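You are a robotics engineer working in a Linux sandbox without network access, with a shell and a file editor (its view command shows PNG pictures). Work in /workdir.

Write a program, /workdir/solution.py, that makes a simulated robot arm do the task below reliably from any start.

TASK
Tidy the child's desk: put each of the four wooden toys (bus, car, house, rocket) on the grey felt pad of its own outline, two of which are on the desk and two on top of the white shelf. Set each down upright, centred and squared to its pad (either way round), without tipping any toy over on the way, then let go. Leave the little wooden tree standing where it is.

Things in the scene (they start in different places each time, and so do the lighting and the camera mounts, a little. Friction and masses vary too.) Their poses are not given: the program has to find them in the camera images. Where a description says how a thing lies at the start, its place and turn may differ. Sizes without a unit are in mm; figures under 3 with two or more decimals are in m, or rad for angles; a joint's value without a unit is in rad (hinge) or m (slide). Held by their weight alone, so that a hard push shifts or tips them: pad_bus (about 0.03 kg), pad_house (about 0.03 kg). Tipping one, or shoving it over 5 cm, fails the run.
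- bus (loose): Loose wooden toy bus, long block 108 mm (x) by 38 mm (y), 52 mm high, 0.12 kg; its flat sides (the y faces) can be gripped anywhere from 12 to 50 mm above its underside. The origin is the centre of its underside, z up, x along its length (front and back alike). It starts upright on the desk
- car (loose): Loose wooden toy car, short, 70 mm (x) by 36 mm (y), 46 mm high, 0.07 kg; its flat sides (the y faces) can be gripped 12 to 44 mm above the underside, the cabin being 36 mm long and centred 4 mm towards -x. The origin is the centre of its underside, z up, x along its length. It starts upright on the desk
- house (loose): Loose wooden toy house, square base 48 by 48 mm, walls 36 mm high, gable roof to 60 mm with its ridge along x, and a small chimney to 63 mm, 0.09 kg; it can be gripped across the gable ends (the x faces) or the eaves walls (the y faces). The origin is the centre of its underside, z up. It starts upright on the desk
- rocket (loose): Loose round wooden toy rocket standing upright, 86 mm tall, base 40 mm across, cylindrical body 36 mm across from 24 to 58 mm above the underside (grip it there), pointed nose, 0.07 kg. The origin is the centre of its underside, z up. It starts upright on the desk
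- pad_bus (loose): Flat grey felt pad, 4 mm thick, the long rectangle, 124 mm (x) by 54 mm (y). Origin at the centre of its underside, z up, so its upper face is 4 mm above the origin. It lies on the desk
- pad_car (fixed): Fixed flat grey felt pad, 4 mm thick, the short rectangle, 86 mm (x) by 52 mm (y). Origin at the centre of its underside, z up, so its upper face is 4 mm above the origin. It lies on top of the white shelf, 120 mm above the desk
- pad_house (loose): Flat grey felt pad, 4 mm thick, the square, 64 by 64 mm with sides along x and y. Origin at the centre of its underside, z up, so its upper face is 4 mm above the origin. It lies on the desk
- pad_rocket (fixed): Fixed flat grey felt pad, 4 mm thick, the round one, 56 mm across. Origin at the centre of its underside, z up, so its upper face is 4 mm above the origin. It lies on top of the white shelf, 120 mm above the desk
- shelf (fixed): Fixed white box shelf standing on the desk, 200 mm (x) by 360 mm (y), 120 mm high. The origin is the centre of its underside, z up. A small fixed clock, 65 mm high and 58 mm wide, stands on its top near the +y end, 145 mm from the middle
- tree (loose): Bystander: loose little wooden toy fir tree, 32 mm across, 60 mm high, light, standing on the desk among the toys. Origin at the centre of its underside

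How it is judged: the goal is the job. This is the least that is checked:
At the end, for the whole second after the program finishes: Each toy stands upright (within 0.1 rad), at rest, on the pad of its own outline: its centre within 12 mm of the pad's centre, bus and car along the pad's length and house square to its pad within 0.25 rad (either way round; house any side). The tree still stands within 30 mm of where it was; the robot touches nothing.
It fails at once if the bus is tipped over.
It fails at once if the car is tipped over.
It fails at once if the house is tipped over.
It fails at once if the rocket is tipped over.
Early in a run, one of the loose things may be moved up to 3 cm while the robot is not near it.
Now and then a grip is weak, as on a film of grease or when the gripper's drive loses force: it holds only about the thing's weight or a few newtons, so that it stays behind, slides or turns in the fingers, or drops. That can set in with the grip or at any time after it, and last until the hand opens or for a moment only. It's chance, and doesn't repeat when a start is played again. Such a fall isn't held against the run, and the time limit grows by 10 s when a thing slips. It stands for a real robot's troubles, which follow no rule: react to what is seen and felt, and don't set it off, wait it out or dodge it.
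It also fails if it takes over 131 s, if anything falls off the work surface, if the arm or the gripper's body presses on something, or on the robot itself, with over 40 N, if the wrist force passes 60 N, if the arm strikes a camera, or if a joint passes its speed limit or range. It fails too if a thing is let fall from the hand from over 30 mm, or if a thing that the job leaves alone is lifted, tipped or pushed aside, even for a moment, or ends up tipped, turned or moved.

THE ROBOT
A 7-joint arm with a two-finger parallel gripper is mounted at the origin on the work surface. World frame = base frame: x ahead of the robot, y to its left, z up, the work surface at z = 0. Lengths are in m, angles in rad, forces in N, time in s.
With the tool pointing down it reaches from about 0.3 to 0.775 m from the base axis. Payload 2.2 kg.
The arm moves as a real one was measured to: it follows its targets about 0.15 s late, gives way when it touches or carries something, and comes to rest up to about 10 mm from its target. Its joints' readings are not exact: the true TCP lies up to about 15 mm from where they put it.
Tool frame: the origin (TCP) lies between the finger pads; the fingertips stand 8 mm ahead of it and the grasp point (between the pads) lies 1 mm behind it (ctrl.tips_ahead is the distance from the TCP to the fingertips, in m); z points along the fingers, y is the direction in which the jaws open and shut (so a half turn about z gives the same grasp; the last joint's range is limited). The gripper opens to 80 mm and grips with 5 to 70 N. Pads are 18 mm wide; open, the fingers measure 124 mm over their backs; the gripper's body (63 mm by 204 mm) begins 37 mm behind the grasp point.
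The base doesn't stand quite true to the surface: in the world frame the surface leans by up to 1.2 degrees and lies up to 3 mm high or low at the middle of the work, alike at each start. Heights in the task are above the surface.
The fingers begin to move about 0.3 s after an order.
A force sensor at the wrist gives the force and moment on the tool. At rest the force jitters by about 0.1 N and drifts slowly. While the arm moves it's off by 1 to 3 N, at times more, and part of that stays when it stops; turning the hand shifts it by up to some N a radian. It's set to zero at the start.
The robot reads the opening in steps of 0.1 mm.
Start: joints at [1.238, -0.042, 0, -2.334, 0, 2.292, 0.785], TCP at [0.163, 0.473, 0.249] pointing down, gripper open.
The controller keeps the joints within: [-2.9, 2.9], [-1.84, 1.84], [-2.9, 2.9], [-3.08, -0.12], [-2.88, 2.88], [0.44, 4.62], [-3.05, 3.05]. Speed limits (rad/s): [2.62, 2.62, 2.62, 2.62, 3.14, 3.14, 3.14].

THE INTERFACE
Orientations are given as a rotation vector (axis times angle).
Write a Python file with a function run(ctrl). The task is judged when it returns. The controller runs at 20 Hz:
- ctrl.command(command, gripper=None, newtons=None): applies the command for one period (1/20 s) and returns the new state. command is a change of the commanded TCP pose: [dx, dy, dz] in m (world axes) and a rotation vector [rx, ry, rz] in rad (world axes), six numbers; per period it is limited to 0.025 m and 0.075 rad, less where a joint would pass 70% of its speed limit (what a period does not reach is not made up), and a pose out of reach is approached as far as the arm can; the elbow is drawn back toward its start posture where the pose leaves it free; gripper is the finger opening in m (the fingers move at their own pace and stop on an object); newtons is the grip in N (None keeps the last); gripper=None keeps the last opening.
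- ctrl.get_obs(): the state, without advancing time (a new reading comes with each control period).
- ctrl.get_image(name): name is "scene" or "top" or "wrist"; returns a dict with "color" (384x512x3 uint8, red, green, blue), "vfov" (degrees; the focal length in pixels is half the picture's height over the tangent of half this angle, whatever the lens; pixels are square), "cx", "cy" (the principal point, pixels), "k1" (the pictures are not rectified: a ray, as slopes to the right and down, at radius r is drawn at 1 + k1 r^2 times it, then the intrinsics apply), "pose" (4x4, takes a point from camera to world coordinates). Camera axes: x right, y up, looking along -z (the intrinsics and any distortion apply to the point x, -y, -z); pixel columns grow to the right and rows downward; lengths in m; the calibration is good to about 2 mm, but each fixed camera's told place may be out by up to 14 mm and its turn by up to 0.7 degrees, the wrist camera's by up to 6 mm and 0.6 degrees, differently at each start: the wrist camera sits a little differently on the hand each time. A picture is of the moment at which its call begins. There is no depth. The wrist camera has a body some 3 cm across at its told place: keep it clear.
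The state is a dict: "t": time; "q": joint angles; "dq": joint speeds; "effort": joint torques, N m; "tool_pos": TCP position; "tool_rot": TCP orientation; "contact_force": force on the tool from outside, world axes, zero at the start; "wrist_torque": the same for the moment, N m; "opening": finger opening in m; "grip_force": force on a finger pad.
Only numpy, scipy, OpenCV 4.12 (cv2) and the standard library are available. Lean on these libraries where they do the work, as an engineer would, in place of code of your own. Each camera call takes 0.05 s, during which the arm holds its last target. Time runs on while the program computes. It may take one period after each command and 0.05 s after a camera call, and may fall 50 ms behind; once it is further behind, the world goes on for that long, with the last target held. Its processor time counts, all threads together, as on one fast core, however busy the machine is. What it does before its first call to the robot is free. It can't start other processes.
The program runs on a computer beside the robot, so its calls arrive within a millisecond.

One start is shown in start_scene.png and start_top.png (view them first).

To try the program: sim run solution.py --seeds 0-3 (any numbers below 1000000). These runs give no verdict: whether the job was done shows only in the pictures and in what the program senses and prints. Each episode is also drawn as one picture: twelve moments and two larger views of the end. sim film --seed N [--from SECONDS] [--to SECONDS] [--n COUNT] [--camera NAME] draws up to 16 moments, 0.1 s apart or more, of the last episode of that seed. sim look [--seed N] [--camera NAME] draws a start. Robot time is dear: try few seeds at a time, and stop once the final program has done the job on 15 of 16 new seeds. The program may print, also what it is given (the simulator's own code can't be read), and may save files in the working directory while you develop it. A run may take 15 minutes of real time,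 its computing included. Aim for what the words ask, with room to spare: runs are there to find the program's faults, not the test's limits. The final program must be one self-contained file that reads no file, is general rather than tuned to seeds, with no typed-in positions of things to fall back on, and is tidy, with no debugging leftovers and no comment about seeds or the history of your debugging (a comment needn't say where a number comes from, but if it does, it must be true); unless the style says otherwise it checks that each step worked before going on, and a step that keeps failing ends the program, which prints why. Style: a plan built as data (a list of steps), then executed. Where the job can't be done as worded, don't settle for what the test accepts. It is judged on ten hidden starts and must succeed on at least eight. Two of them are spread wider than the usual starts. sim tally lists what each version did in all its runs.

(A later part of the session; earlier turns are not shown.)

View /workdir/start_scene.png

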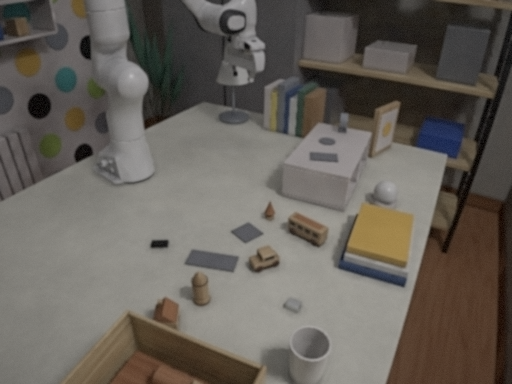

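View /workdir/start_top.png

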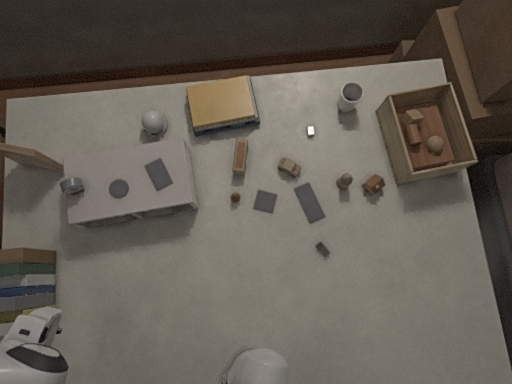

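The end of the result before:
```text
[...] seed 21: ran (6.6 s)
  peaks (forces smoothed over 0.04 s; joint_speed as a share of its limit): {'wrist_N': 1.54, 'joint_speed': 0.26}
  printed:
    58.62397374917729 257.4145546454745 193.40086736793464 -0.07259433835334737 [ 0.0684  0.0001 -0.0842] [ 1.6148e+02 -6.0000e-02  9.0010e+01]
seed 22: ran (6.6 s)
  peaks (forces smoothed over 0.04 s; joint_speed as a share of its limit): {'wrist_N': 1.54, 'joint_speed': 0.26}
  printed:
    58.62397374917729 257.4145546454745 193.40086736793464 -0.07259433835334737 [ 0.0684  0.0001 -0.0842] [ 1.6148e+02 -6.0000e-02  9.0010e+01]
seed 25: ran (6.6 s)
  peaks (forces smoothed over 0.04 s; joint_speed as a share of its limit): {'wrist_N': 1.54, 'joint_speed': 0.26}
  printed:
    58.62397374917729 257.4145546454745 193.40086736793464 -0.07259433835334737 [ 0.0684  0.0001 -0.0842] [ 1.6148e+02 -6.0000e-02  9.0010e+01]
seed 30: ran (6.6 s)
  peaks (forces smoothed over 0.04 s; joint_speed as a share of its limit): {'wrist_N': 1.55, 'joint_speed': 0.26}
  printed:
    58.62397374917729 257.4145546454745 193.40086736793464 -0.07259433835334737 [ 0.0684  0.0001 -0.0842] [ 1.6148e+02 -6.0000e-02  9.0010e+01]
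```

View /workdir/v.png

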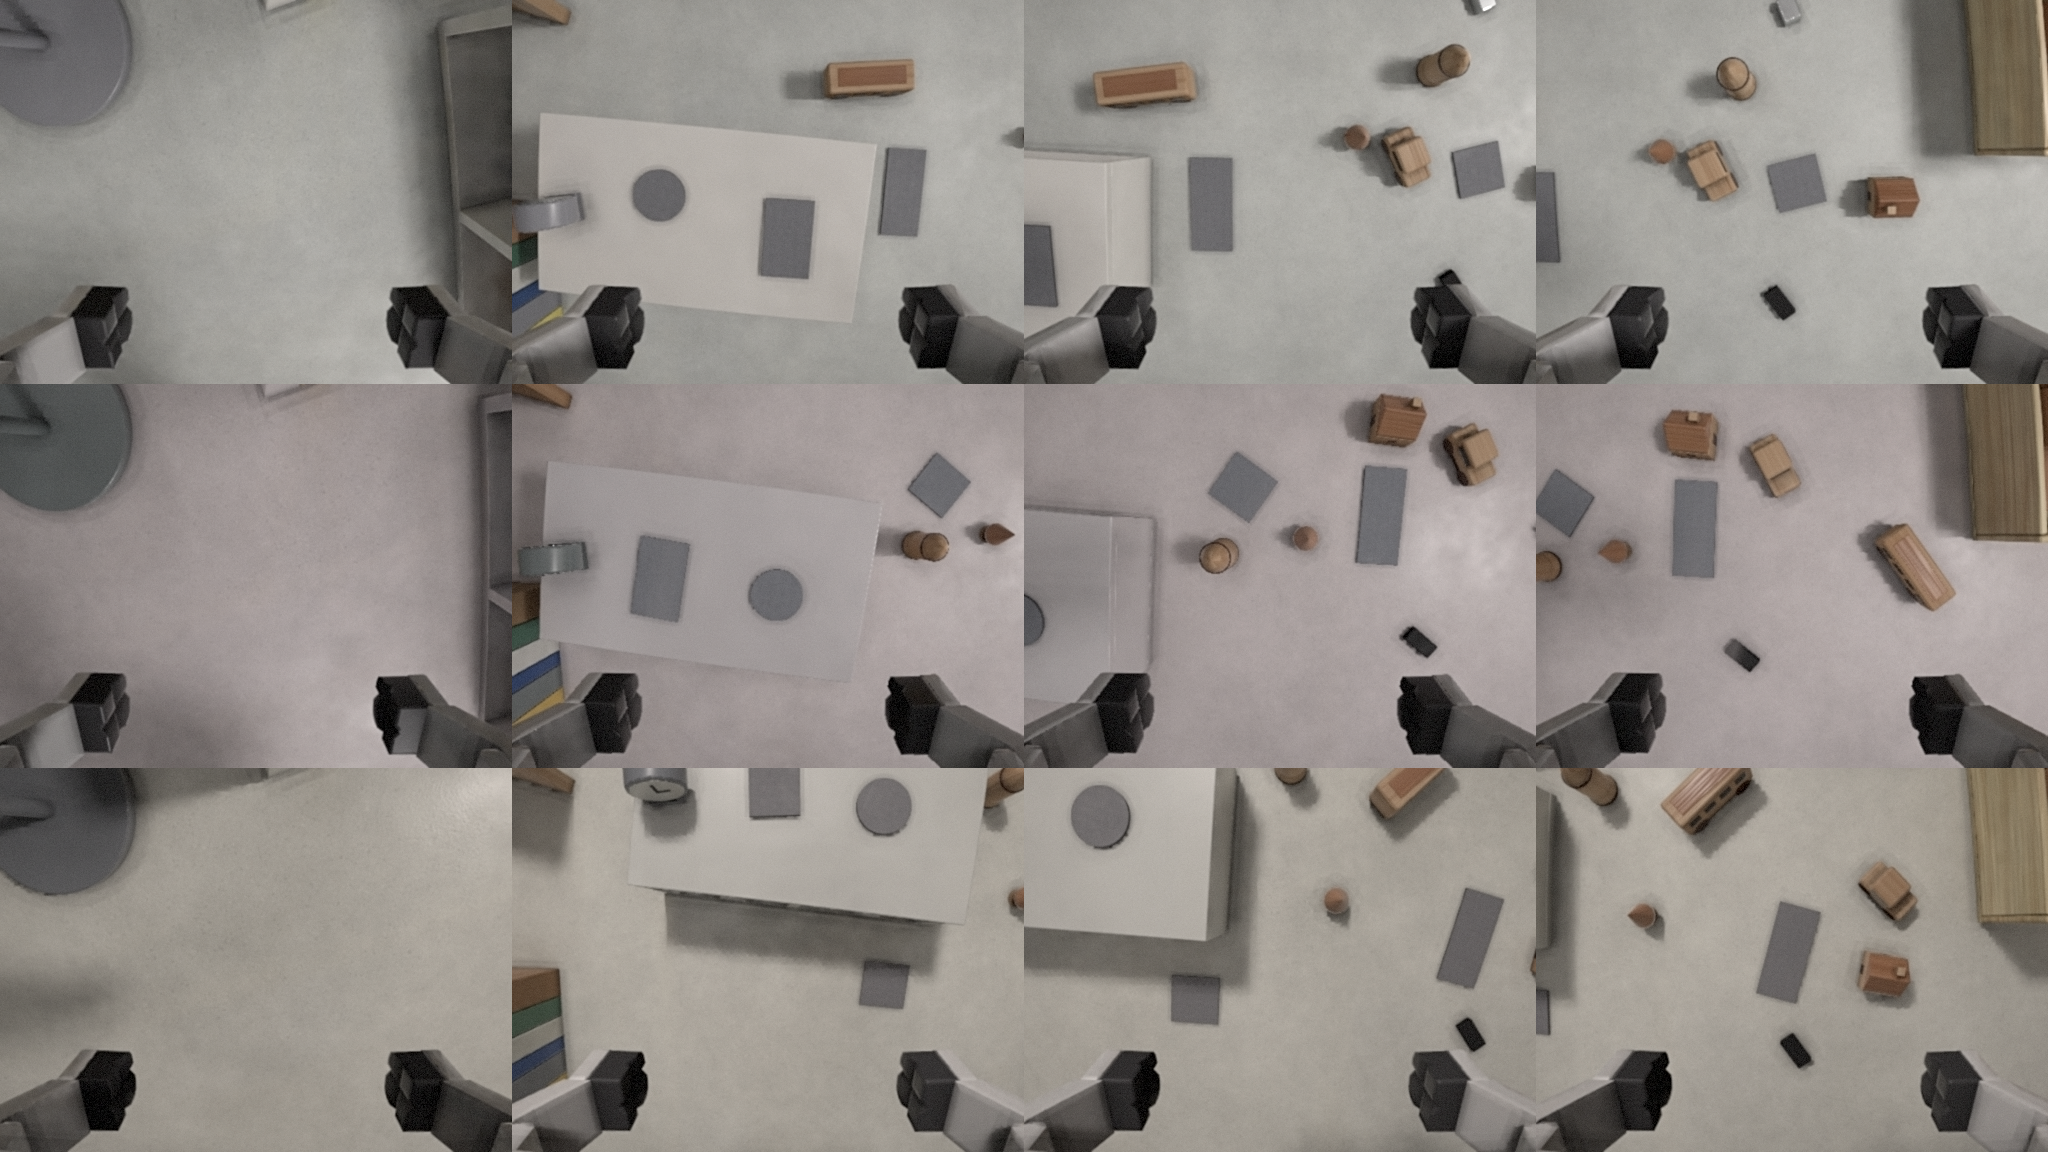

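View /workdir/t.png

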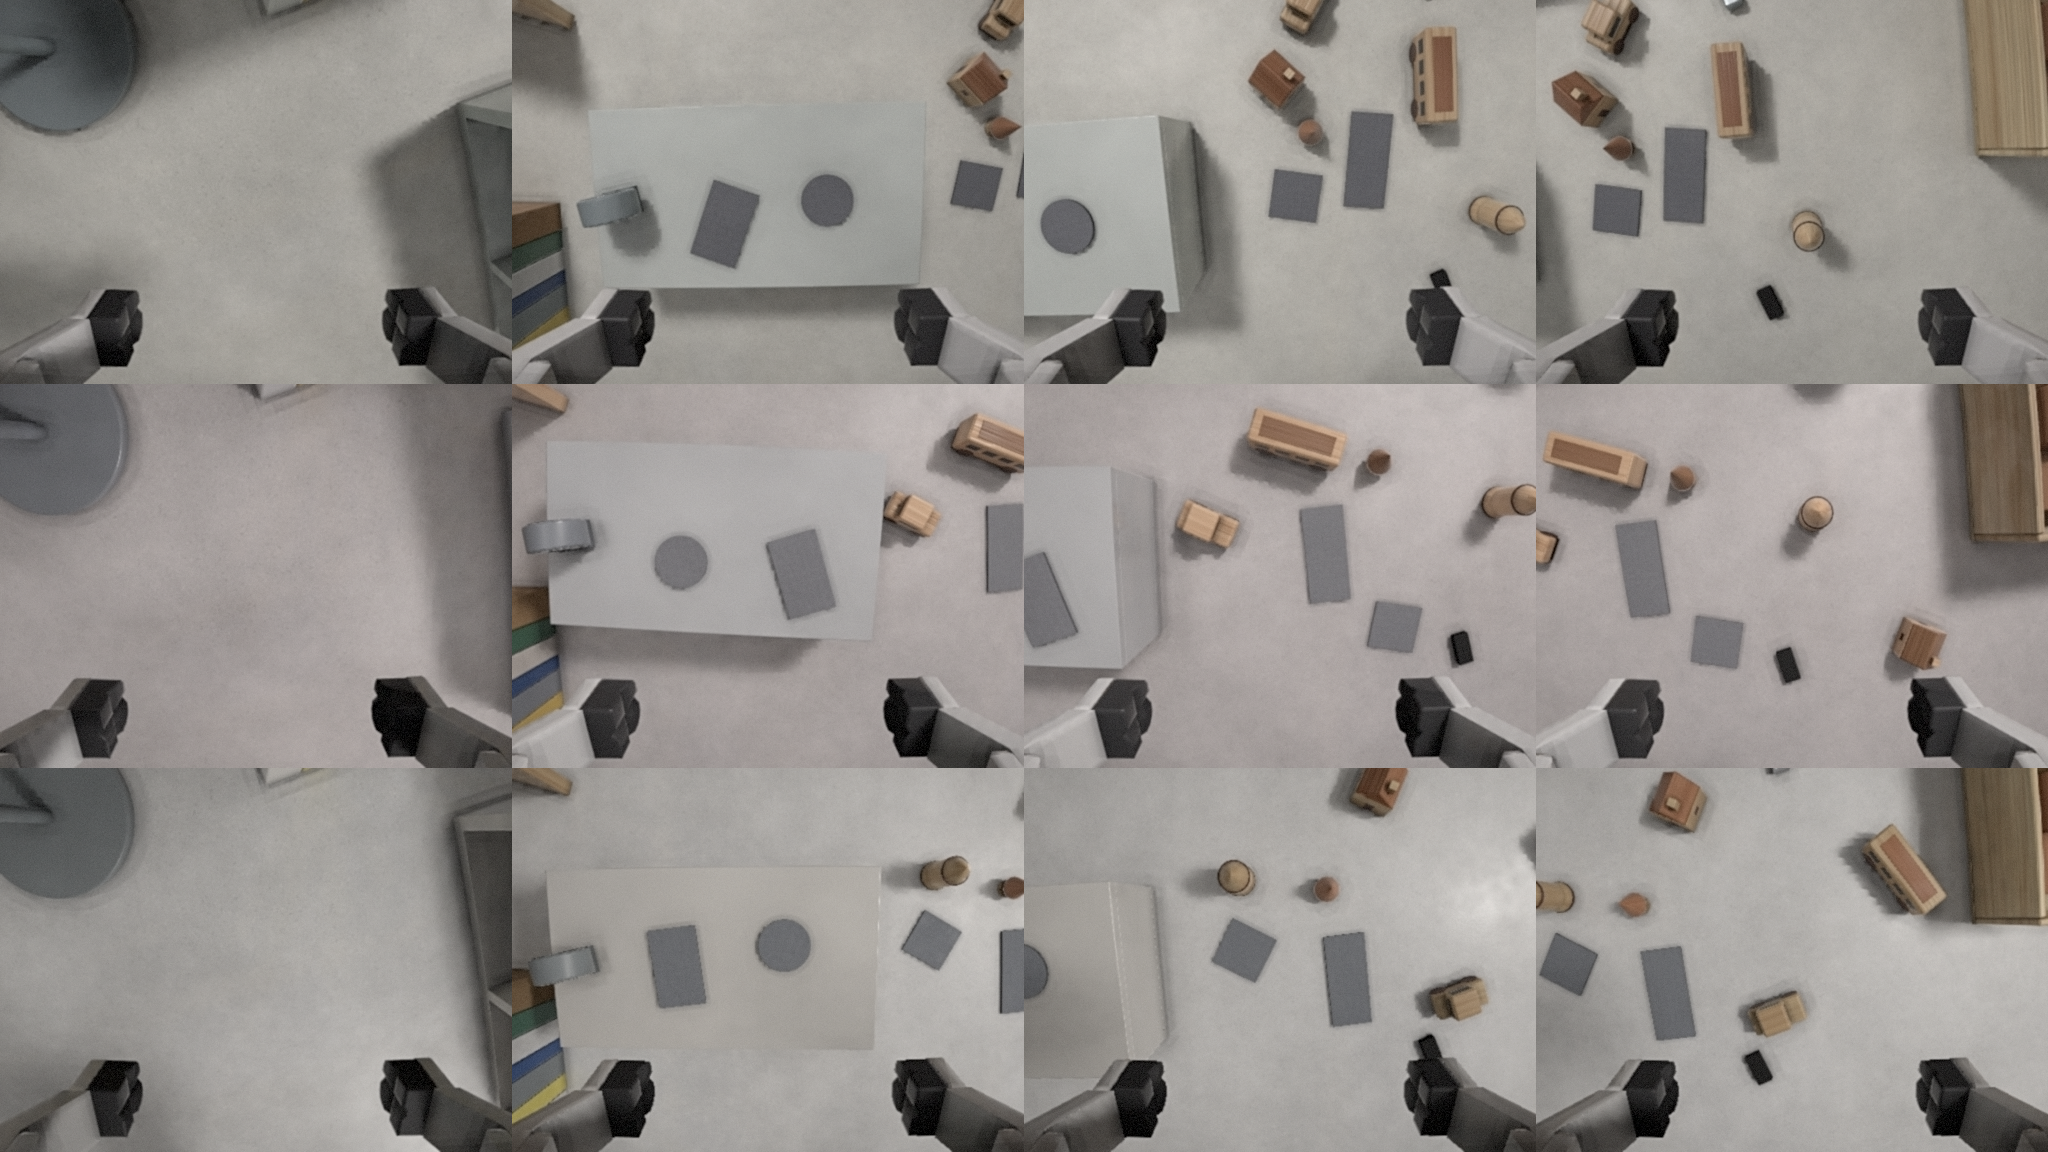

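```bash
cd /workdir; python3 - <<'E'
import pickle,sys,cv2,numpy as np
rec,log=pickle.load(open('data/close1.pkl','rb'))
ims=[r['color'].astype(np.float32) for r in rec if r['name']=='wrist' and r['tag']!='g']
m=np.median(ims,0)[:,:,::-1]
g=lambda a:(255*(np.clip(a,0,255)/255)**.6).astype(np.uint8)
z=lambda a:cv2.resize(g(a),None,fx=6,fy=6,interpolation=cv2.INTER_CUBIC)
A=np.hstack([z(m[280:384,20:150]),z(m[280:384,350:480])])
B=[]
for r in rec:
    if r['tag'] in('car','rocket','house','bus'):
        c=r['color'].astype(np.float32)+4
        w=np.log(c[...,0]/c[...,2]); B.append(np.clip((w-np.median(w))*300+30,0,255).astype(np.uint8))
B=cv2.cvtColor(np.vstack([np.hstack([B[3],B[4],B[5]]),np.hstack([B[7],B[10],B[1]])]),cv2.COLOR_GRAY2BGR)
cv2.imwrite('v.png',np.vstack([A[:,:1536],B]))
E
```

View /workdir/v.png

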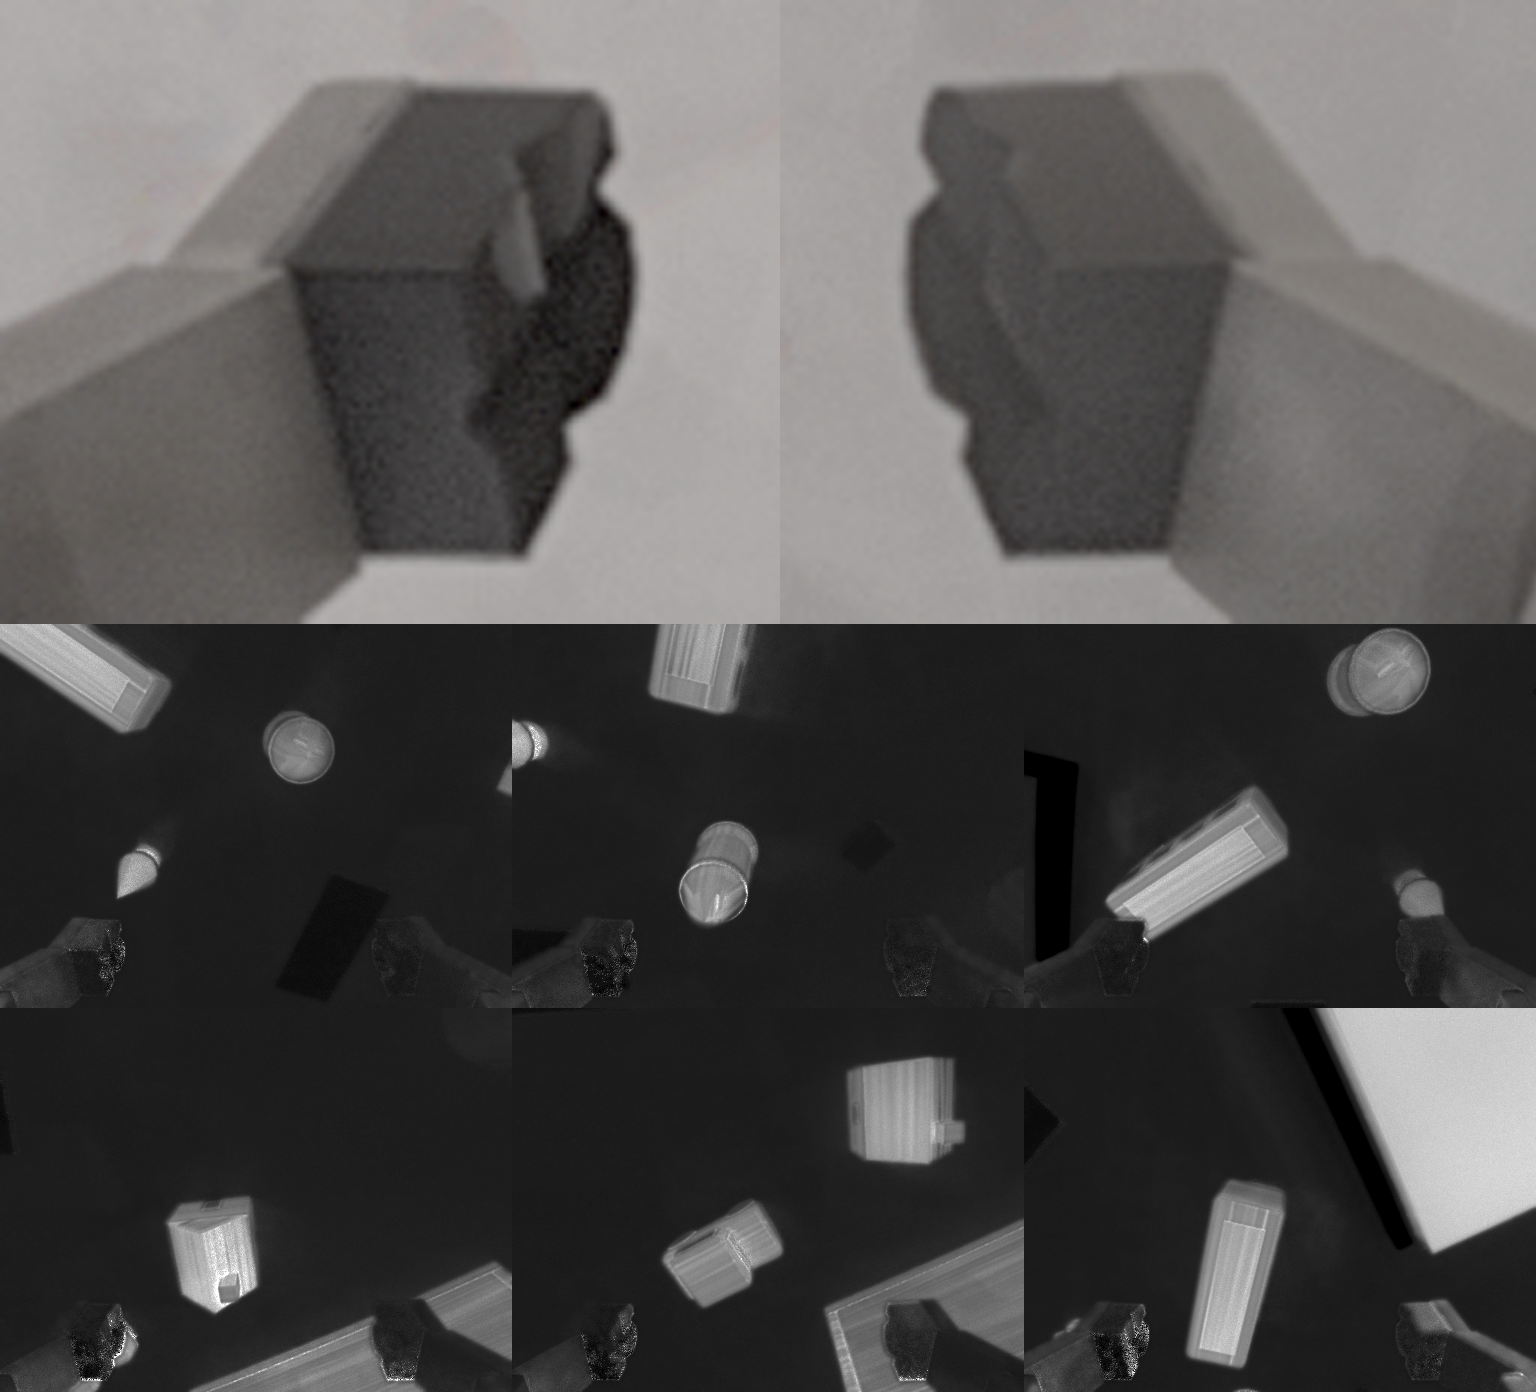

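```bash
cd /workdir; cat > lib0.py <<'E'
import cv2, numpy as np
from scipy.optimize import least_squares
from scipy.spatial.transform import Rotation
def frame(position=(0,0,0), rotvec=(0,0,0)):
    T=np.eye(4); T[:3,:3]=cv2.Rodrigues(np.asarray(rotvec,float))[0]; T[:3,3]=position; return T
def apply(T,p): return np.asarray(p)@T[:3,:3].T+T[:3,3]
def slab(*levels, centre=(0,0)):
    return np.array([(centre[0]+sx*l/2,centre[1]+sy*w/2,z) for l,w,z in levels for sx in(-1,1) for sy in(-1,1)])/1000
def turned(*levels):
    a=np.linspace(0,2*np.pi,24,endpoint=False)
    return np.vstack([np.c_[d/2*np.cos(a),d/2*np.sin(a),np.full(24,z)] for d,z in levels])/1000
class View:
    def __init__(s,shot):
        s.rgb=shot['color']; s.f=192/np.tan(np.radians(shot['vfov'])/2); s.c=np.array([shot['cx'],shot['cy']]); s.k1=shot['k1']; s.pose=np.array(shot['pose'])
        c=np.log(cv2.GaussianBlur(s.rgb.astype(np.float32),(0,0),.7)+6)
        w=c[...,0]-c[...,2]; s.wood=np.clip((w-np.median(w))/.3,-.1,1.1)
        s.dark=-c.mean(2)
    def project(s,P):
        p=(P-s.pose[:3,3])@s.pose[:3,:3]
        r=p[:,:2]*[1,-1]/-p[:,2:]
        return s.c+s.f*r*(1+s.k1*(r*r).sum(1,keepdims=True))
    def ray(s,uv):
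        d=(np.array(uv,float)-s.c)/s.f; r=d.copy()
        for _ in range(8): r=d/(1+s.k1*(r@r))
        return s.pose[:3,:3]@[r[0],-r[1],-1]
def outline(v,parts,T,step=3):
    uvs=[v.project(apply(T,p)) for p in parts]
    hs=[cv2.convexHull(u.astype(np.float32),returnPoints=False)[:,0] for u in uvs]
    out=[];planes=[]
    for u,h in zip(uvs,hs):
        e=np.roll(u[h],-1,0)-u[h]; L=np.linalg.norm(e,axis=1)+1e-9; n=np.c_[e[:,1],-e[:,0]]/L[:,None]; planes.append((n,(n*u[h]).sum(1),L))
    for k,(p,u,h) in enumerate(zip(parts,uvs,hs)):
        n,_,L=planes[k]; cum=np.r_[0,np.cumsum(L)]; s=np.arange(step/2,cum[-1],step); i=np.searchsorted(cum,s)-1; t=(s-cum[i])/L[i]
        a,b=h[i],np.roll(h,-1)[i]; P=p[a]+(p[b]-p[a])*t[:,None]; U=u[a]+(u[b]-u[a])*t[:,None]; keep=np.ones(len(s),bool)
        for j,(m,c,_) in enumerate(planes):
            if j!=k: keep&=(U@m.T-c).max(1)>0
        out.append((P[keep],n[i][keep],np.c_[np.full(len(s),k),a,b,t][keep]))
    return [np.concatenate(x) for x in zip(*out)]
def edges(img,uv,n,R):
    s=np.arange(-R-1,R+1.1,.5); g=(uv[:,None]+n[:,None]*s[:,None]).astype(np.float32)
    pr=cv2.remap(img,g[...,0],g[...,1],cv2.INTER_LINEAR,borderMode=cv2.BORDER_REPLICATE)
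    d=pr[:,:-4]-pr[:,4:]; s=s[2:-2]; k=np.clip(d.argmax(1),1,len(s)-2); r=np.arange(len(k))
    a,b,c=d[r,k-1],d[r,k],d[r,k+1]; off=s[k]+.5*np.clip(.5*(a-c)/np.minimum(a-2*b+c,-1e-6),-1,1)
    return uv+n*off[:,None],b
E
cat > ba.py <<'E'
from lib0 import *
import pickle,sys
np.set_printoptions(precision=2,suppress=True,linewidth=150)
rec,log=pickle.load(open('data/close1.pkl','rb'))
def fk(q):
    a=[0,0,0,.0825,-.0825,0,.088];d=[.333,0,.316,0,.384,0,0];al=np.pi/2*np.array([0,-1,1,1,-1,1,1]);T=np.eye(4)
    for i in range(7): T=T@frame((a[i],0,0),(al[i],0,0))@frame((0,0,d[i]),(0,0,q[i]))
    return T@frame((0,0,.107+.1034),(0,0,-np.pi/4))
W=[r for r in rec if r['name']=='wrist' and r['tag'] not in('','g')]+[r for r in rec if r['tag']=='g'][:1]
for r in W[:3]: print((np.linalg.inv(fk(r['obs']['q']))@frame(r['obs']['tool_pos'],r['obs']['tool_rot']))[:3]*1000)
M0=np.linalg.inv(fk(W[0]['obs']['q']))@W[0]['pose']
V=[View(r) for r in W]; top=View(rec[0])
shape0=dict(bl=108,bw=38,bz0=6,bz1=47,btl=102,btw=32,bz2=50, cl=70,cw=36,cz0=6,cz1=27,ccl=36,ccw=34,cz2=46,cc=-4, hw=48,hz=36,hr=60,hx=12,hy=12,hs=10,rb=40,rbz=5,rr=37,rz=59,rn=20,rnz=76,td=32,tz=16,tb=24,ccl2=32,ccw2=32)
def models(s):
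    s=type('s',(),s)
    return dict(bus=[slab((s.bl,s.bw,s.bz0),(s.bl,s.bw,s.bz1),(s.btl,s.btw,s.bz2)),slab((84,38,2),(84,38,10))],
     car=[slab((s.cl,s.cw,s.cz0),(s.cl,s.cw,s.cz1)),slab((s.ccl,s.ccw,27),(s.ccl,s.ccw,s.cz2-2),(s.ccl2,s.ccw2,s.cz2),centre=(s.cc,0)),slab((54,36,2),(54,36,10))],
     house=[slab((s.hw,s.hw,0),(s.hw,s.hw,s.hz),(s.hw,0,s.hr)),slab((s.hs,s.hs,45),(s.hs,s.hs,63),centre=(s.hx,s.hy))],
     rocket=[turned((s.rb,0),(s.rb,s.rbz),(36,24)),turned((36,24),(s.rr,s.rz),(s.rn,s.rnz),(0,86))],
     tree=[turned((s.td,s.tz),(0,60)),turned((s.tb,0),(s.tb,5))],
     padb=[slab((124,54,0),(124,54,4))],padh=[slab((64,64,0),(64,64,4))])
init=dict(bus=(765,432,.03,1.0),car=(1133,617,.03,-.2),house=(1083,500,.03,1.3),rocket=(907,487,.04,0),tree=(803,578,.03,0),padb=(947,648,0,-.38),padh=(650,552,0,.3))
names=list(init);X=[]
for n,(u,v,z,y) in init.items():
    d=top.ray((u/3,v/3));p=top.pose[:3,3]+d*(z-top.pose[2,3])/d[2];X.append([p[0],p[1],y])
X=np.array(X)
def vis(uv): return (uv[:,0]>4)&(uv[:,0]<507)&(uv[:,1]>4)&(uv[:,1]<379)&~((uv[:,1]>286)&((uv[:,0]<132)|(uv[:,0]>364)))
# coarse init in own view
ms=models(shape0)
for i,n in enumerate(names):
    v=V[dict(bus=4,car=13,house=10,rocket=7,tree=7,padb=0,padh=5)[n]]; img=v.dark-np.median(v.dark) if n[:3]=='pad' else v.wood;best=(-1e9,)
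    for dy in ([0,np.pi/2,np.pi,-np.pi/2] if n in('car','house') else [0]):
      x=np.r_[X[i,:2],X[i,2]+dy]
      for R in (25,20,12,6,3,3):
        T=frame((x[0],x[1],0),(0,0,x[2]));P,N,_=outline(v,ms[n],T);uv=v.project(apply(T,P));e,st=edges(img,uv,N,R);k=vis(uv)&(st>.1)
        r=least_squares(lambda x:((v.project(apply(frame((x[0],x[1],0),(0,0,x[2])),P[k]))-e[k])*N[k]).sum(1),x,loss='cauchy',f_scale=R/4);x=r.x
      sc=np.mean(np.abs(r.fun)<1.5)*k.mean()
      if sc>best[0]:best=(sc,x)
    print(n,best[0],(best[1]-X[i])*1000);X[i]=best[1]
keys=list(shape0)
def unpack(x):
    return x[:7],x[7:13],x[13:16],x[16:16+21].reshape(7,3),dict(zip(keys,x[37:37+len(keys)])),x[37+len(keys):].reshape(-1,6)
x=np.r_[np.zeros(16),X.ravel(),list(shape0.values()),np.zeros(6*len(V))];x0=x.copy()
sig=np.r_[[.01]*7,[.003]*3,[.005]*3,.003,.015,.015,[1]*21,[3]*len(keys),np.tile([.0005]*3+[.001]*3,len(V))]
def setup(x):
    dq,m,pl,X,s,dv=unpack(x)
    for v,r,d in zip(V,W,dv): v.pose=fk(r['obs']['q']+dq)@M0@frame(m[:3],m[3:])@frame(d[:3],d[3:])
    B=frame((.5,-.1,pl[0]),(pl[1],pl[2],0))@frame((-.5,.1,0))
    return models(s),[B@frame((a,b,0),(0,0,c)) for a,b,c in X]
for R in (14,8,5,3,3):
    ms,Ts=setup(x);obs=[]
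    for j,v in enumerate(V):
        for i,n in enumerate(names):
            c=v.project(Ts[i][None,:3,3]+[0,0,.02])
            if not vis(c)[0] or np.linalg.norm(Ts[i][:2,3]-v.pose[:2,3])>.2: continue
            P,N,I=outline(v,ms[n],Ts[i],6);uv=v.project(apply(Ts[i],P));e,st=edges(v.dark if n[:3]=='pad' else v.wood,uv,N,R);k=vis(uv)&(st>.12)
            obs.append((j,i,I[k],N[k],e[k]))
    def res(x,split=False):
        ms,Ts=setup(x);out=[]
        for j,i,I,N,e in obs:
            ps=ms[names[i]];o=np.cumsum([0]+[len(p) for p in ps])[I[:,0].astype(int)];A=np.vstack(ps);a=A[o+I[:,1].astype(int)];b=A[o+I[:,2].astype(int)]
            out.append(((V[j].project(apply(Ts[i],a+(b-a)*I[:,3:]))-e)*N).sum(1))
        if split: return out
        r=np.concatenate(out);f=R/3;r=np.sign(r)*f*np.sqrt(np.log1p((r/f)**2))
        return np.r_[r,(x-x0)/sig]
    x=least_squares(res,x,x_scale=sig,max_nfev=8).x
    r=np.concatenate(res(x,1));print(R,np.median(abs(r)),r.std())
dq,m,pl,X,s,dv=unpack(x);print('dq',dq*1000,'mount',m*1000,'plane',pl*1000);print({k:round(float(v),1) for k,v in s.items()});print(dv*1000)
print('mount in tool',(M0@frame(m[:3],m[3:]))[:3,3]*1000,M0[:3,3]*1000)
pickle.dump((M0@frame(m[:3],m[3:]),M0,x),open('data/ba.pkl','wb'))
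ms,Ts=setup(x);ims=[]
for j,v in enumerate(V):
    for i,n in enumerate(names):
        if not any(o[0]==j and o[1]==i for o in obs) or n[:3]=='pad':continue
        c=v.project(Ts[i][None,:3,3]+[0,0,.03])[0];A=np.array([[2,0,150-2*c[0]],[0,2,150-2*c[1]]])
        im=cv2.warpAffine(cv2.convertScaleAbs(v.rgb[:,:,::-1],alpha=1.4),A,(300,300),flags=cv2.INTER_CUBIC)
        P,N,_=outline(v,ms[n],Ts[i],3)
        for u in v.project(apply(Ts[i],P))@A[:,:2].T+A[:,2]: cv2.circle(im,tuple(np.round(u).astype(int).tolist()),1,(0,255,0),-1)
        ims.append((i,im))
ims=[m for _,m in sorted(ims,key=lambda a:a[0])][:30];ims+=[ims[0]*0]*(30-len(ims))
cv2.imwrite('v.png',np.vstack([np.hstack(ims[i:i+6]) for i in range(0,30,6)]))
E
time python3 ba.py
```

View /workdir/v.png

```text
[[1000.    -0.     0.     0. ]
 [   0.  1000.    -0.    -0. ]
 [  -0.     0.  1000.     0.8]]
[[1000.    -0.     0.     0. ]
 [   0.  1000.    -0.    -0. ]
 [  -0.     0.  1000.     0.8]]
[[1000.    -0.     0.     0. ]
 [   0.  1000.     0.     0. ]
 [  -0.    -0.  1000.     0.8]]
numpy/_core/fromnumeric.py:3860: RuntimeWarning: Mean of empty slice.
  return _methods._mean(a, axis=axis, dtype=dtype,
numpy/_core/_methods.py:144: RuntimeWarning: invalid value encountered in scalar divide
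  ret = ret.dtype.type(ret / rcount)
Traceback (most recent call last):
  File "/workdir/ba.py", line 39, in <module>
    print(n,best[0],(best[1]-X[i])*1000);X[i]=best[1]
                     ~~~~^^^
IndexError: tuple index out of range

real	0m0.514s
user	0m0.974s
sys	0m0.072s
```

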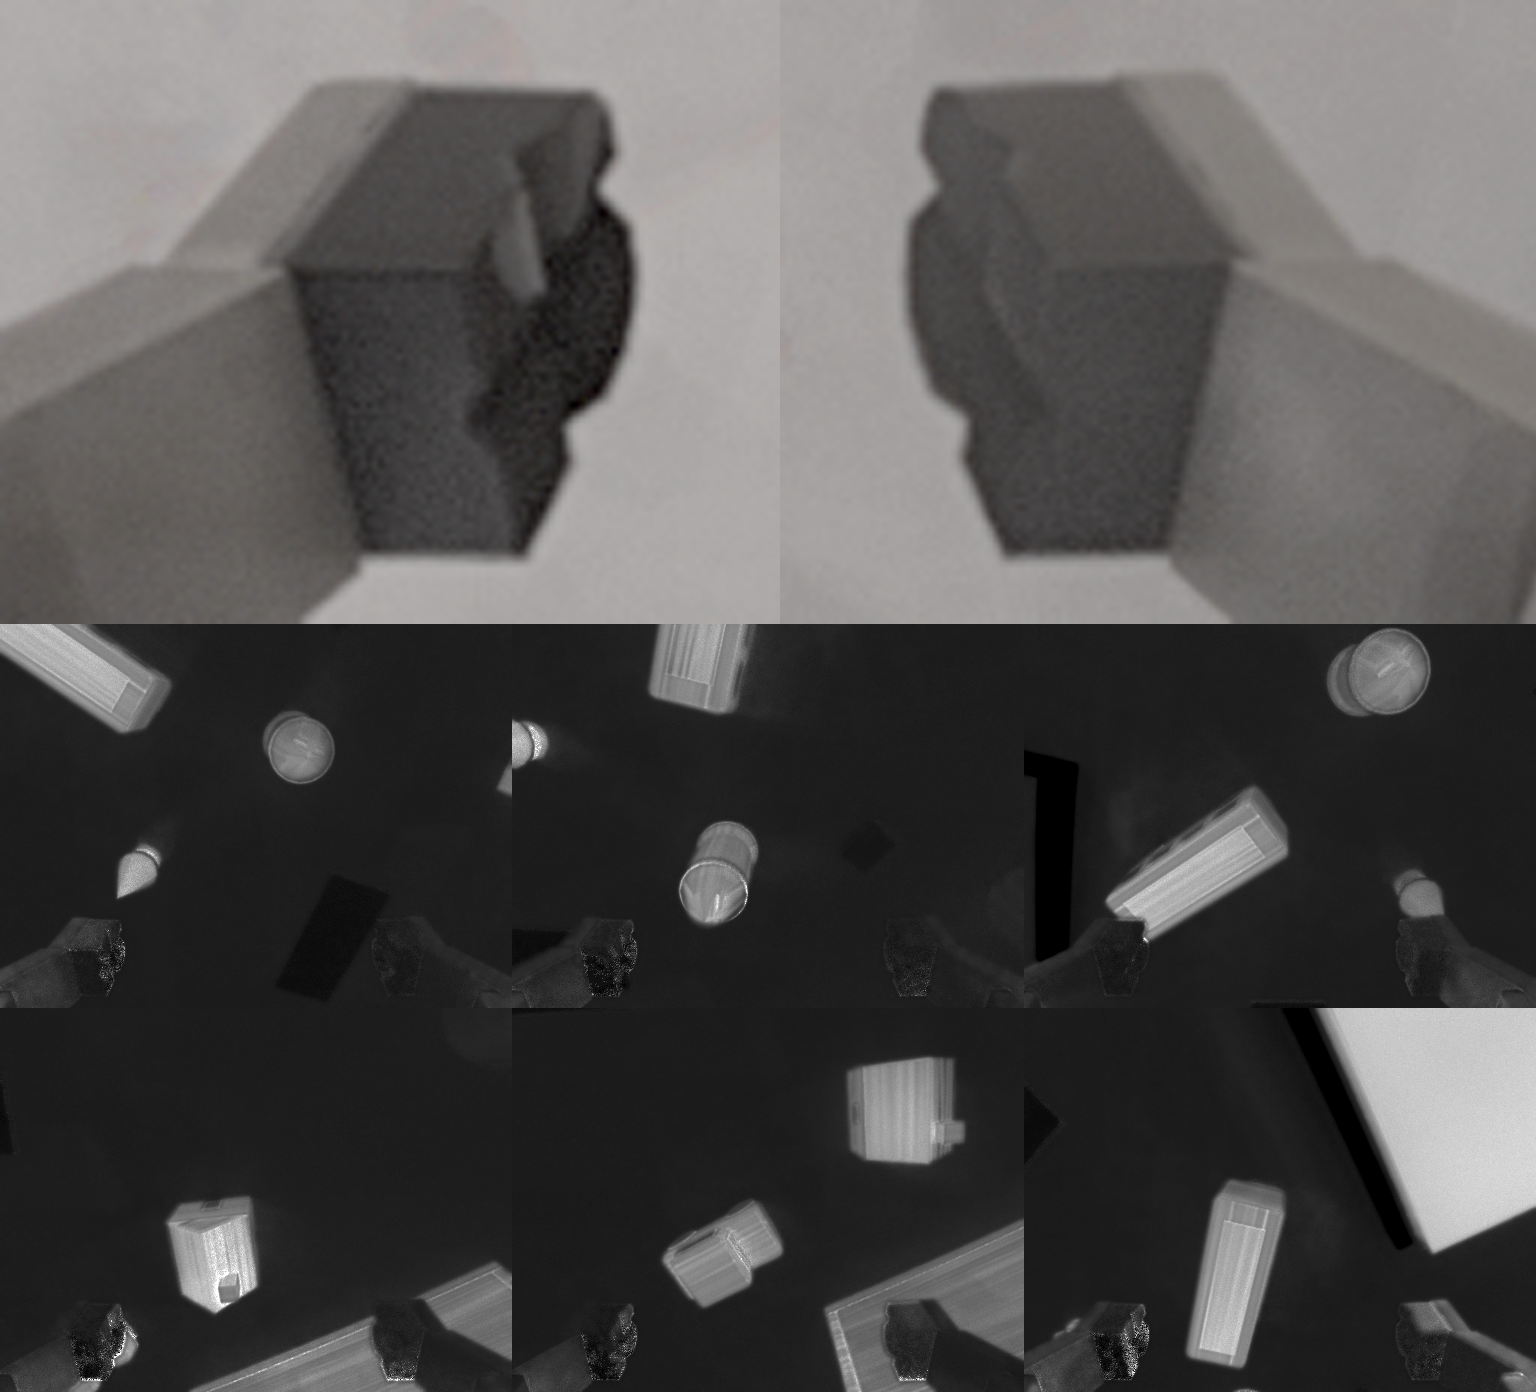

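```bash
cd /workdir; python3 - <<'E'
s=open('ba.py').read()
s=s.replace(".107+.1034",".107+.1042")
s=s.replace("init=dict(bus=(765,432,.03,1.0),car=(1133,617,.03,-.2),house=(1083,500,.03,1.3),rocket=(907,487,.04,0),tree=(803,578,.03,0),padb=(947,648,0,-.38),padh=(650,552,0,.3))",
"init=dict(bus=(4,325,137,.045,.98),car=(13,304,122,.035,-.0),house=(10,304,125,.045,1.35),rocket=(7,302,126,.06,0),tree=(7,140,245,.025,0),padb=(0,290,107,0,-.38),padh=(4,129,270,0,.3))")
s=s.replace("for n,(u,v,z,y) in init.items():\n    d=top.ray((u/3,v/3))","for n,(j,u,v,z,y) in init.items():\n    top=V[j];d=top.ray((u,v))").replace("padh=5)","padh=4)").replace("(25,20,12,6,3,3)","(12,8,6,3,3)")
open('ba.py','w').write(s)
E
time python3 ba.py
```

View /workdir/v.png

```text
[[1000.   -0.    0.    0.]
 [   0. 1000.   -0.   -0.]
 [  -0.    0. 1000.    0.]]
[[1000.   -0.    0.    0.]
 [   0. 1000.   -0.   -0.]
 [  -0.    0. 1000.    0.]]
[[1000.   -0.    0.    0.]
 [   0. 1000.    0.    0.]
 [  -0.   -0. 1000.    0.]]
bus 0.5031446540880503 [ -1.48   1.05 -16.75]
car 0.7727272727272727 [ -2.4   -0.68 162.43]
house 0.8476190476190476 [ -2.8   -1.18 -30.72]
rocket 0.7123287671232876 [-0.93  0.01 17.29]
tree 0.8269230769230769 [   -4.34     5.06 -1601.1 ]
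padb 0.8449612403100775 [-0.6   2.83 21.66]
padh 0.5104166666666667 [ 3.03 -0.27 62.64]
14 0.6126688068899322 1.9724248878744173
8 0.47651095463758997 1.5992097202640696
5 0.38919012646440687 1.1912084788778312
3 0.309137626542513 1.0300824133326723
3 0.30116092861243604 0.9283629875733292
dq [ 0.12 10.11  6.32 -1.13 20.66 -5.84  0.5 ] mount [ 3.32  2.1  -1.5   3.75 -1.19  0.14] plane [ 1.73 11.11  8.97]
{'bl': 102.7, 'bw': 37.6, 'bz0': 0.1, 'bz1': 45.6, 'btl': 106.2, 'btw': 32.1, 'bz2': 48.6, 'cl': 68.9, 'cw': 34.7, 'cz0': 7.2, 'cz1': 22.8, 'ccl': 33.0, 'ccw': 35.0, 'cz2': 43.1, 'cc': -4.6, 'hw': 46.6, 'hz': 35.5, 'hr': 61.1, 'hx': 17.3, 'hy': 6.8, 'hs': 11.1, 'rb': 39.7, 'rbz': 5.8, 'rr': 35.3, 'rz': 60.8, 'rn': 18.4, 'rnz': 73.8, 'td': 28.8, 'tz': 16.4, 'tb': 25.4, 'ccl2': 31.8, 'ccw2': 32.0}
[[-0.06  0.08 -0.    0.19  0.17  0.04]
 [-0.01  0.3   0.77  0.48 -0.07  0.43]
 [ 0.36 -0.22  0.11 -0.29 -0.32  0.01]
 [-0.44 -0.15 -1.13 -0.27  0.27  0.04]
 [ 0.3  -0.25 -0.3  -0.22 -0.18  0.85]
 [-0.2  -0.01 -0.08 -0.01  0.17  0.  ]
 [-0.04  0.24 -0.6  -0.32 -0.04  0.15]
 [-0.05 -0.22 -0.01 -0.16 -0.11  0.13]
 [-0.18  0.19  0.15  0.17  0.1  -0.06]
 [ 0.    0.01  0.51  0.13  0.17 -0.34]
 [-0.09  0.1  -0.07 -0.03 -0.32  0.43]
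 [-0.37 -0.11  0.04 -0.12  0.18  0.01]
 [ 0.52  0.01  0.28  0.48 -0.31 -0.95]
 [ 0.01 -0.23 -0.09 -0.04  0.07 -0.28]
 [ 0.22  0.45 -0.34  0.51  0.41 -0.99]
 [-0.14 -0.04  0.64 -0.38 -0.05  0.59]
 [ 0.25 -0.1   0.09  0.03 -0.2  -0.05]]
mount in tool [ 69.9    3.43 -82.12] [ 68.39   0.11 -84.21]

real	0m30.816s
user	0m45.155s
sys	0m0.112s
```

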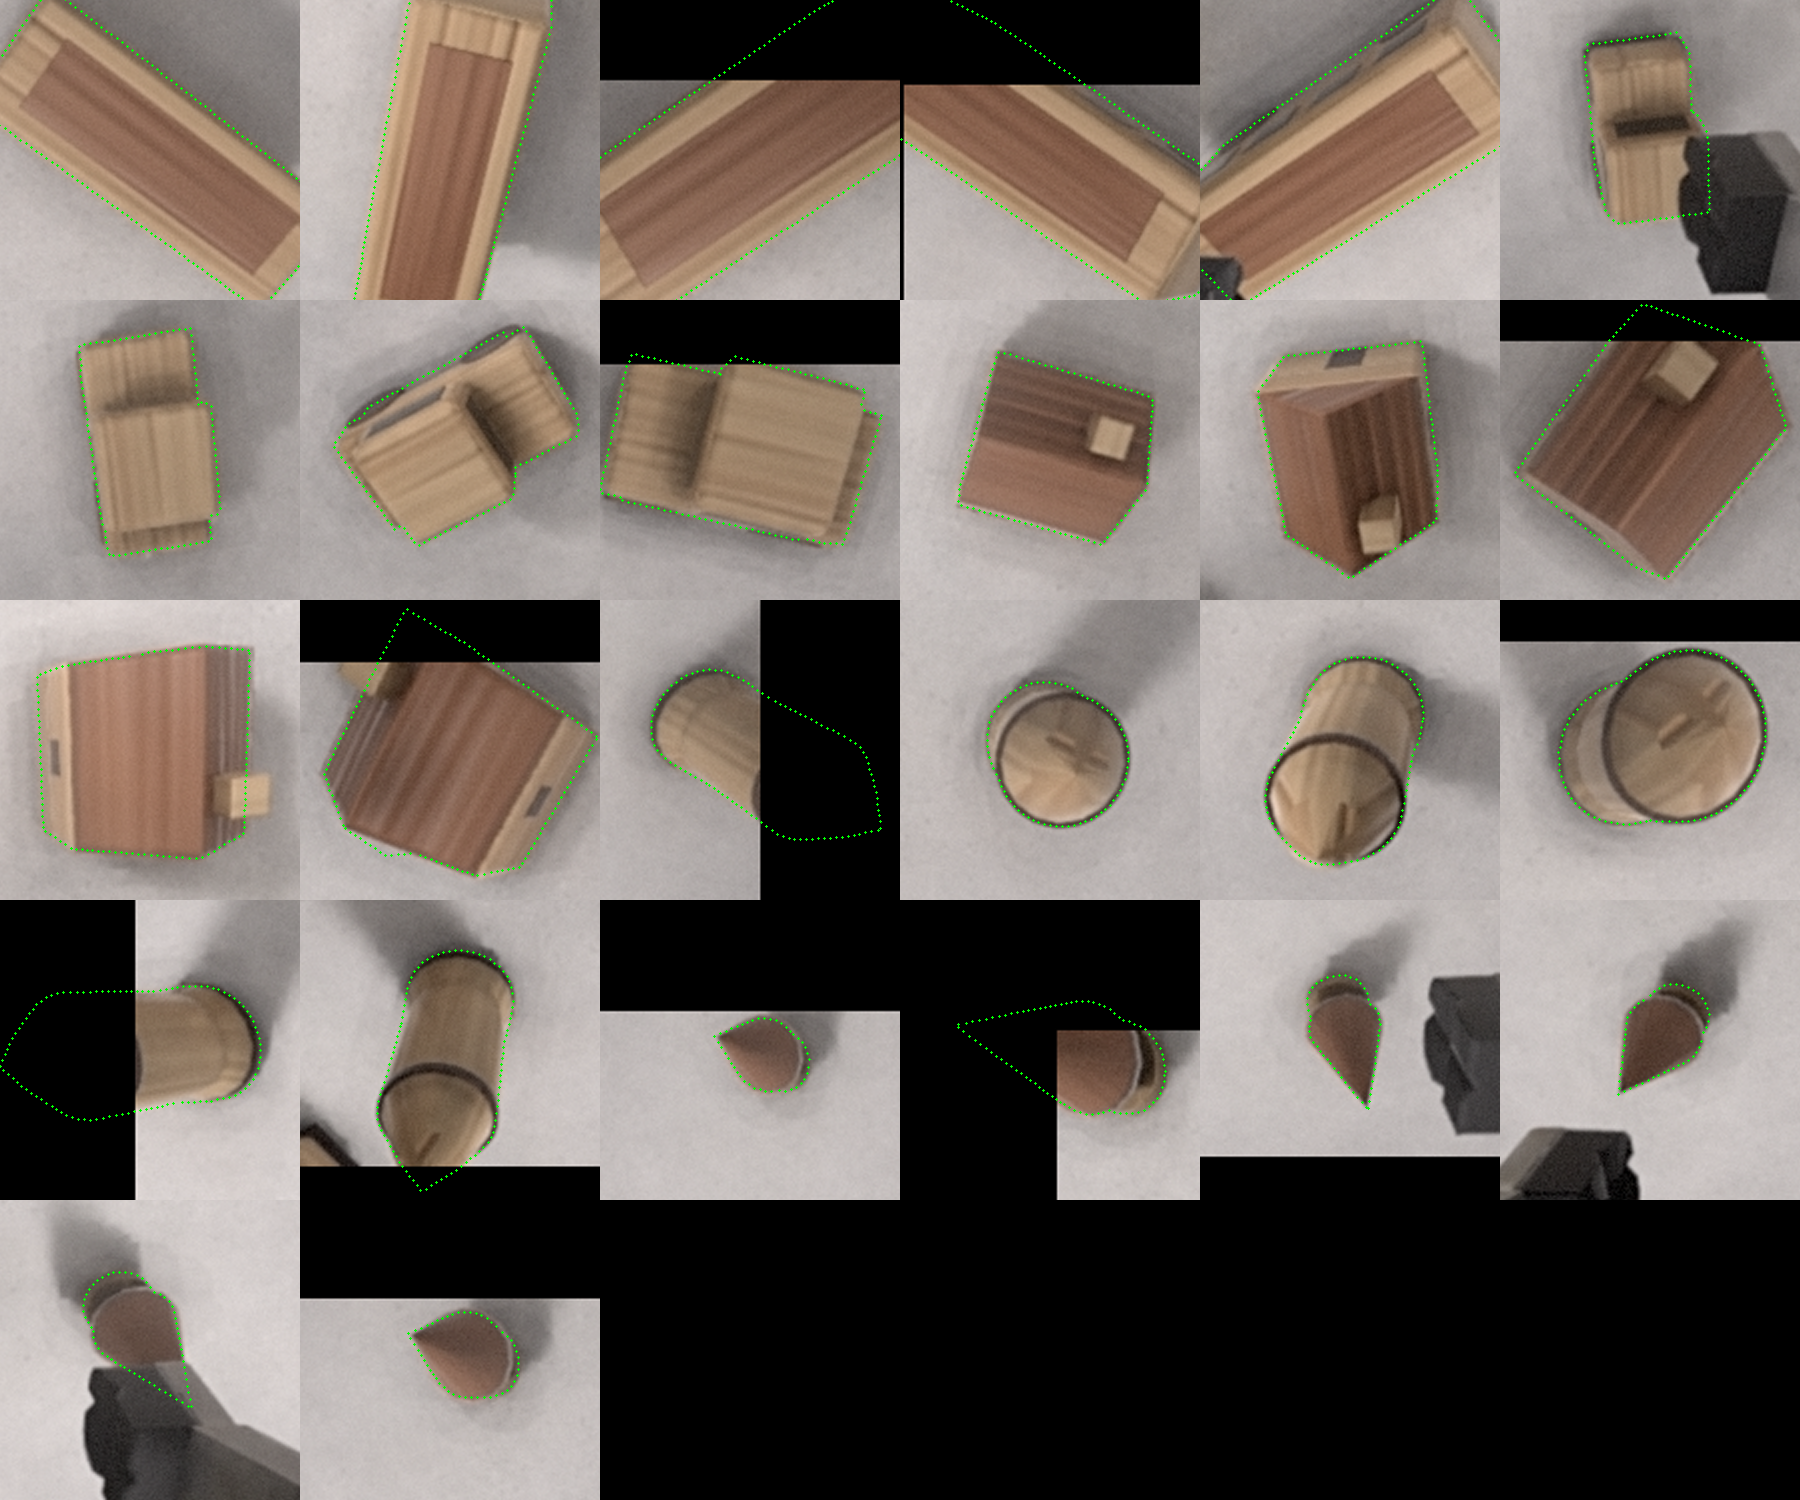

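```bash
cd /workdir; python3 - <<'E'
s=open('ba.py').read()
s=s.replace("ccl2=32,ccw2=32)","ccl2=32,ccw2=32,pb=0,eb=0,df=0)").replace("hx=12,hy=12","hx=-12,hy=-12").replace("bl=108","bl=106")
s=s.replace("slab((124,54,0),(124,54,4))","slab((124+s.pb,54+s.pb,0),(124+s.pb,54+s.pb,4))").replace("slab((64,64,0),(64,64,4))","slab((64+s.pb,64+s.pb,0),(64+s.pb,64+s.pb,4))")
s=s.replace("[3]*len(keys)","[.03 if k in('hw','hr','bw','rb','cl') else .2 if k in ('bz2','cz2') else 1 if k in('df','bz0') else 3 for k in keys]").replace("btl=102,btw=32,bz2=50","btl=102,btw=32,bz2=50").replace("bz1=47","bz1=46")
s=s.replace("-e)*N).sum(1))\n        if split","-e)*N).sum(1)+(unpack(x)[4]['eb'] if i<5 else 0))\n        if split")
s=s.replace("    B=frame((.5","    for v in V: v.f=341.96+s['df']\n    B=frame((.5")
open('ba.py','w').write(s)
E
time python3 ba.py | tail -28 | grep -v '^ \['; cat > fing.py <<'E'
from lib0 import *
import pickle
np.set_printoptions(precision=1,suppress=True,linewidth=150)
rec,log=pickle.load(open('data/close1.pkl','rb'));M,M0,x=pickle.load(open('data/ba.pkl','rb'))
v=View(rec[2]);print(v.f);v.pose=M
L=[(410,91),(595,92),(617,145),(598,190),(628,225),(635,280),(625,345),(605,397),(565,420),(570,460),(527,555),(362,553)]
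Rr=[(1118,82),(937,88),(921,140),(940,186),(913,222),(908,280),(915,345),(933,395),(968,418),(963,460),(1004,557),(1170,557)]
for (a,b),(c,d) in zip(L,Rr):
    o=[]
    for (u,w),s in ((((a+.5)/6-.5+20,(b+.5)/6-.5+280),-1),(((c-780+.5)/6-.5+350,(d+.5)/6-.5+280),1)):
        r=v.ray((u,w));o.append((M[:3,3]+r*(s*.04027-M[1,3])/r[1])*1000)
    print(o)
E
python3 fing.py
```

```text
tree 0.8269230769230769 [   -4.34     5.06 -1601.1 ]
padb 0.8449612403100775 [-0.6   2.83 21.66]
padh 0.5104166666666667 [ 3.03 -0.27 62.64]
14 0.6380467996828785 1.881816214844797
8 0.45093547945473933 1.363157548397716
5 0.36491664523878065 1.025473203502014
3 0.2976359666984777 0.8257668301180727
3 0.30112379079826757 0.7844558185119318
dq [ 0.11 11.78  1.72 -1.03 19.36 -6.31  1.52] mount [ 3.56  1.86 -1.39  2.98 -0.15  0.26] plane [ 1.46 11.27 10.9 ]
{'bl': 104.7, 'bw': 38.0, 'bz0': 4.4, 'bz1': 48.6, 'btl': 106.7, 'btw': 30.5, 'bz2': 50.0, 'cl': 70.0, 'cw': 36.9, 'cz0': 8.1, 'cz1': 23.1, 'ccl': 33.8, 'ccw': 35.2, 'cz2': 46.0, 'cc': -3.8, 'hw': 48.0, 'hz': 35.1, 'hr': 60.0, 'hx': -9.9, 'hy': -10.6, 'hs': 9.9, 'rb': 40.0, 'rbz': 8.8, 'rr': 36.2, 'rz': 61.9, 'rn': 18.6, 'rnz': 74.0, 'td': 30.4, 'tz': 17.7, 'tb': 26.6, 'ccl2': 31.3, 'ccw2': 32.0, 'pb': 0.2, 'eb': -1.0, 'df': -1.1}
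[[ 0.03  0.19 -0.03  0.26  0.07 -0.13]
mount in tool [ 69.71   3.66 -82.29] [ 68.39   0.11 -84.21]
341.9723173967509
[array([ 17.7, -40.3,  -8.7]), array([ 20.3,  40.3, -11.5])]
[array([  5.8, -40.3,   8.2]), array([ 7.2, 40.3,  7. ])]
[array([  1.4, -40.3,   9.7]), array([ 3.1, 40.3,  8.1])]
[array([  0.8, -40.3,   6.7]), array([ 2.7, 40.3,  4.8])]
[array([ -3.6, -40.3,   9.4]), array([-1.7, 40.3,  7.6])]
[array([ -7.1, -40.3,   9.1]), array([-5.2, 40.3,  7.1])]
[array([ -9.5, -40.3,   6.6]), array([-7.6, 40.3,  4.9])]
[array([-10.1, -40.3,   3.3]), array([-8. , 40.3,  1.6])]
[array([ -7.4, -40.3,  -1.2]), array([-5.4, 40.3, -2.9])]
[array([ -9.8, -40.3,  -1.5]), array([-7.8, 40.3, -3.2])]
[array([-10.2, -40.3,  -7.3]), array([-7.9, 40.3, -9.3])]
[array([  2.4, -40.3, -19.4]), array([  5.9,  40.3, -22.6])]

real	0m29.960s
user	0m43.558s
sys	0m0.111s
```

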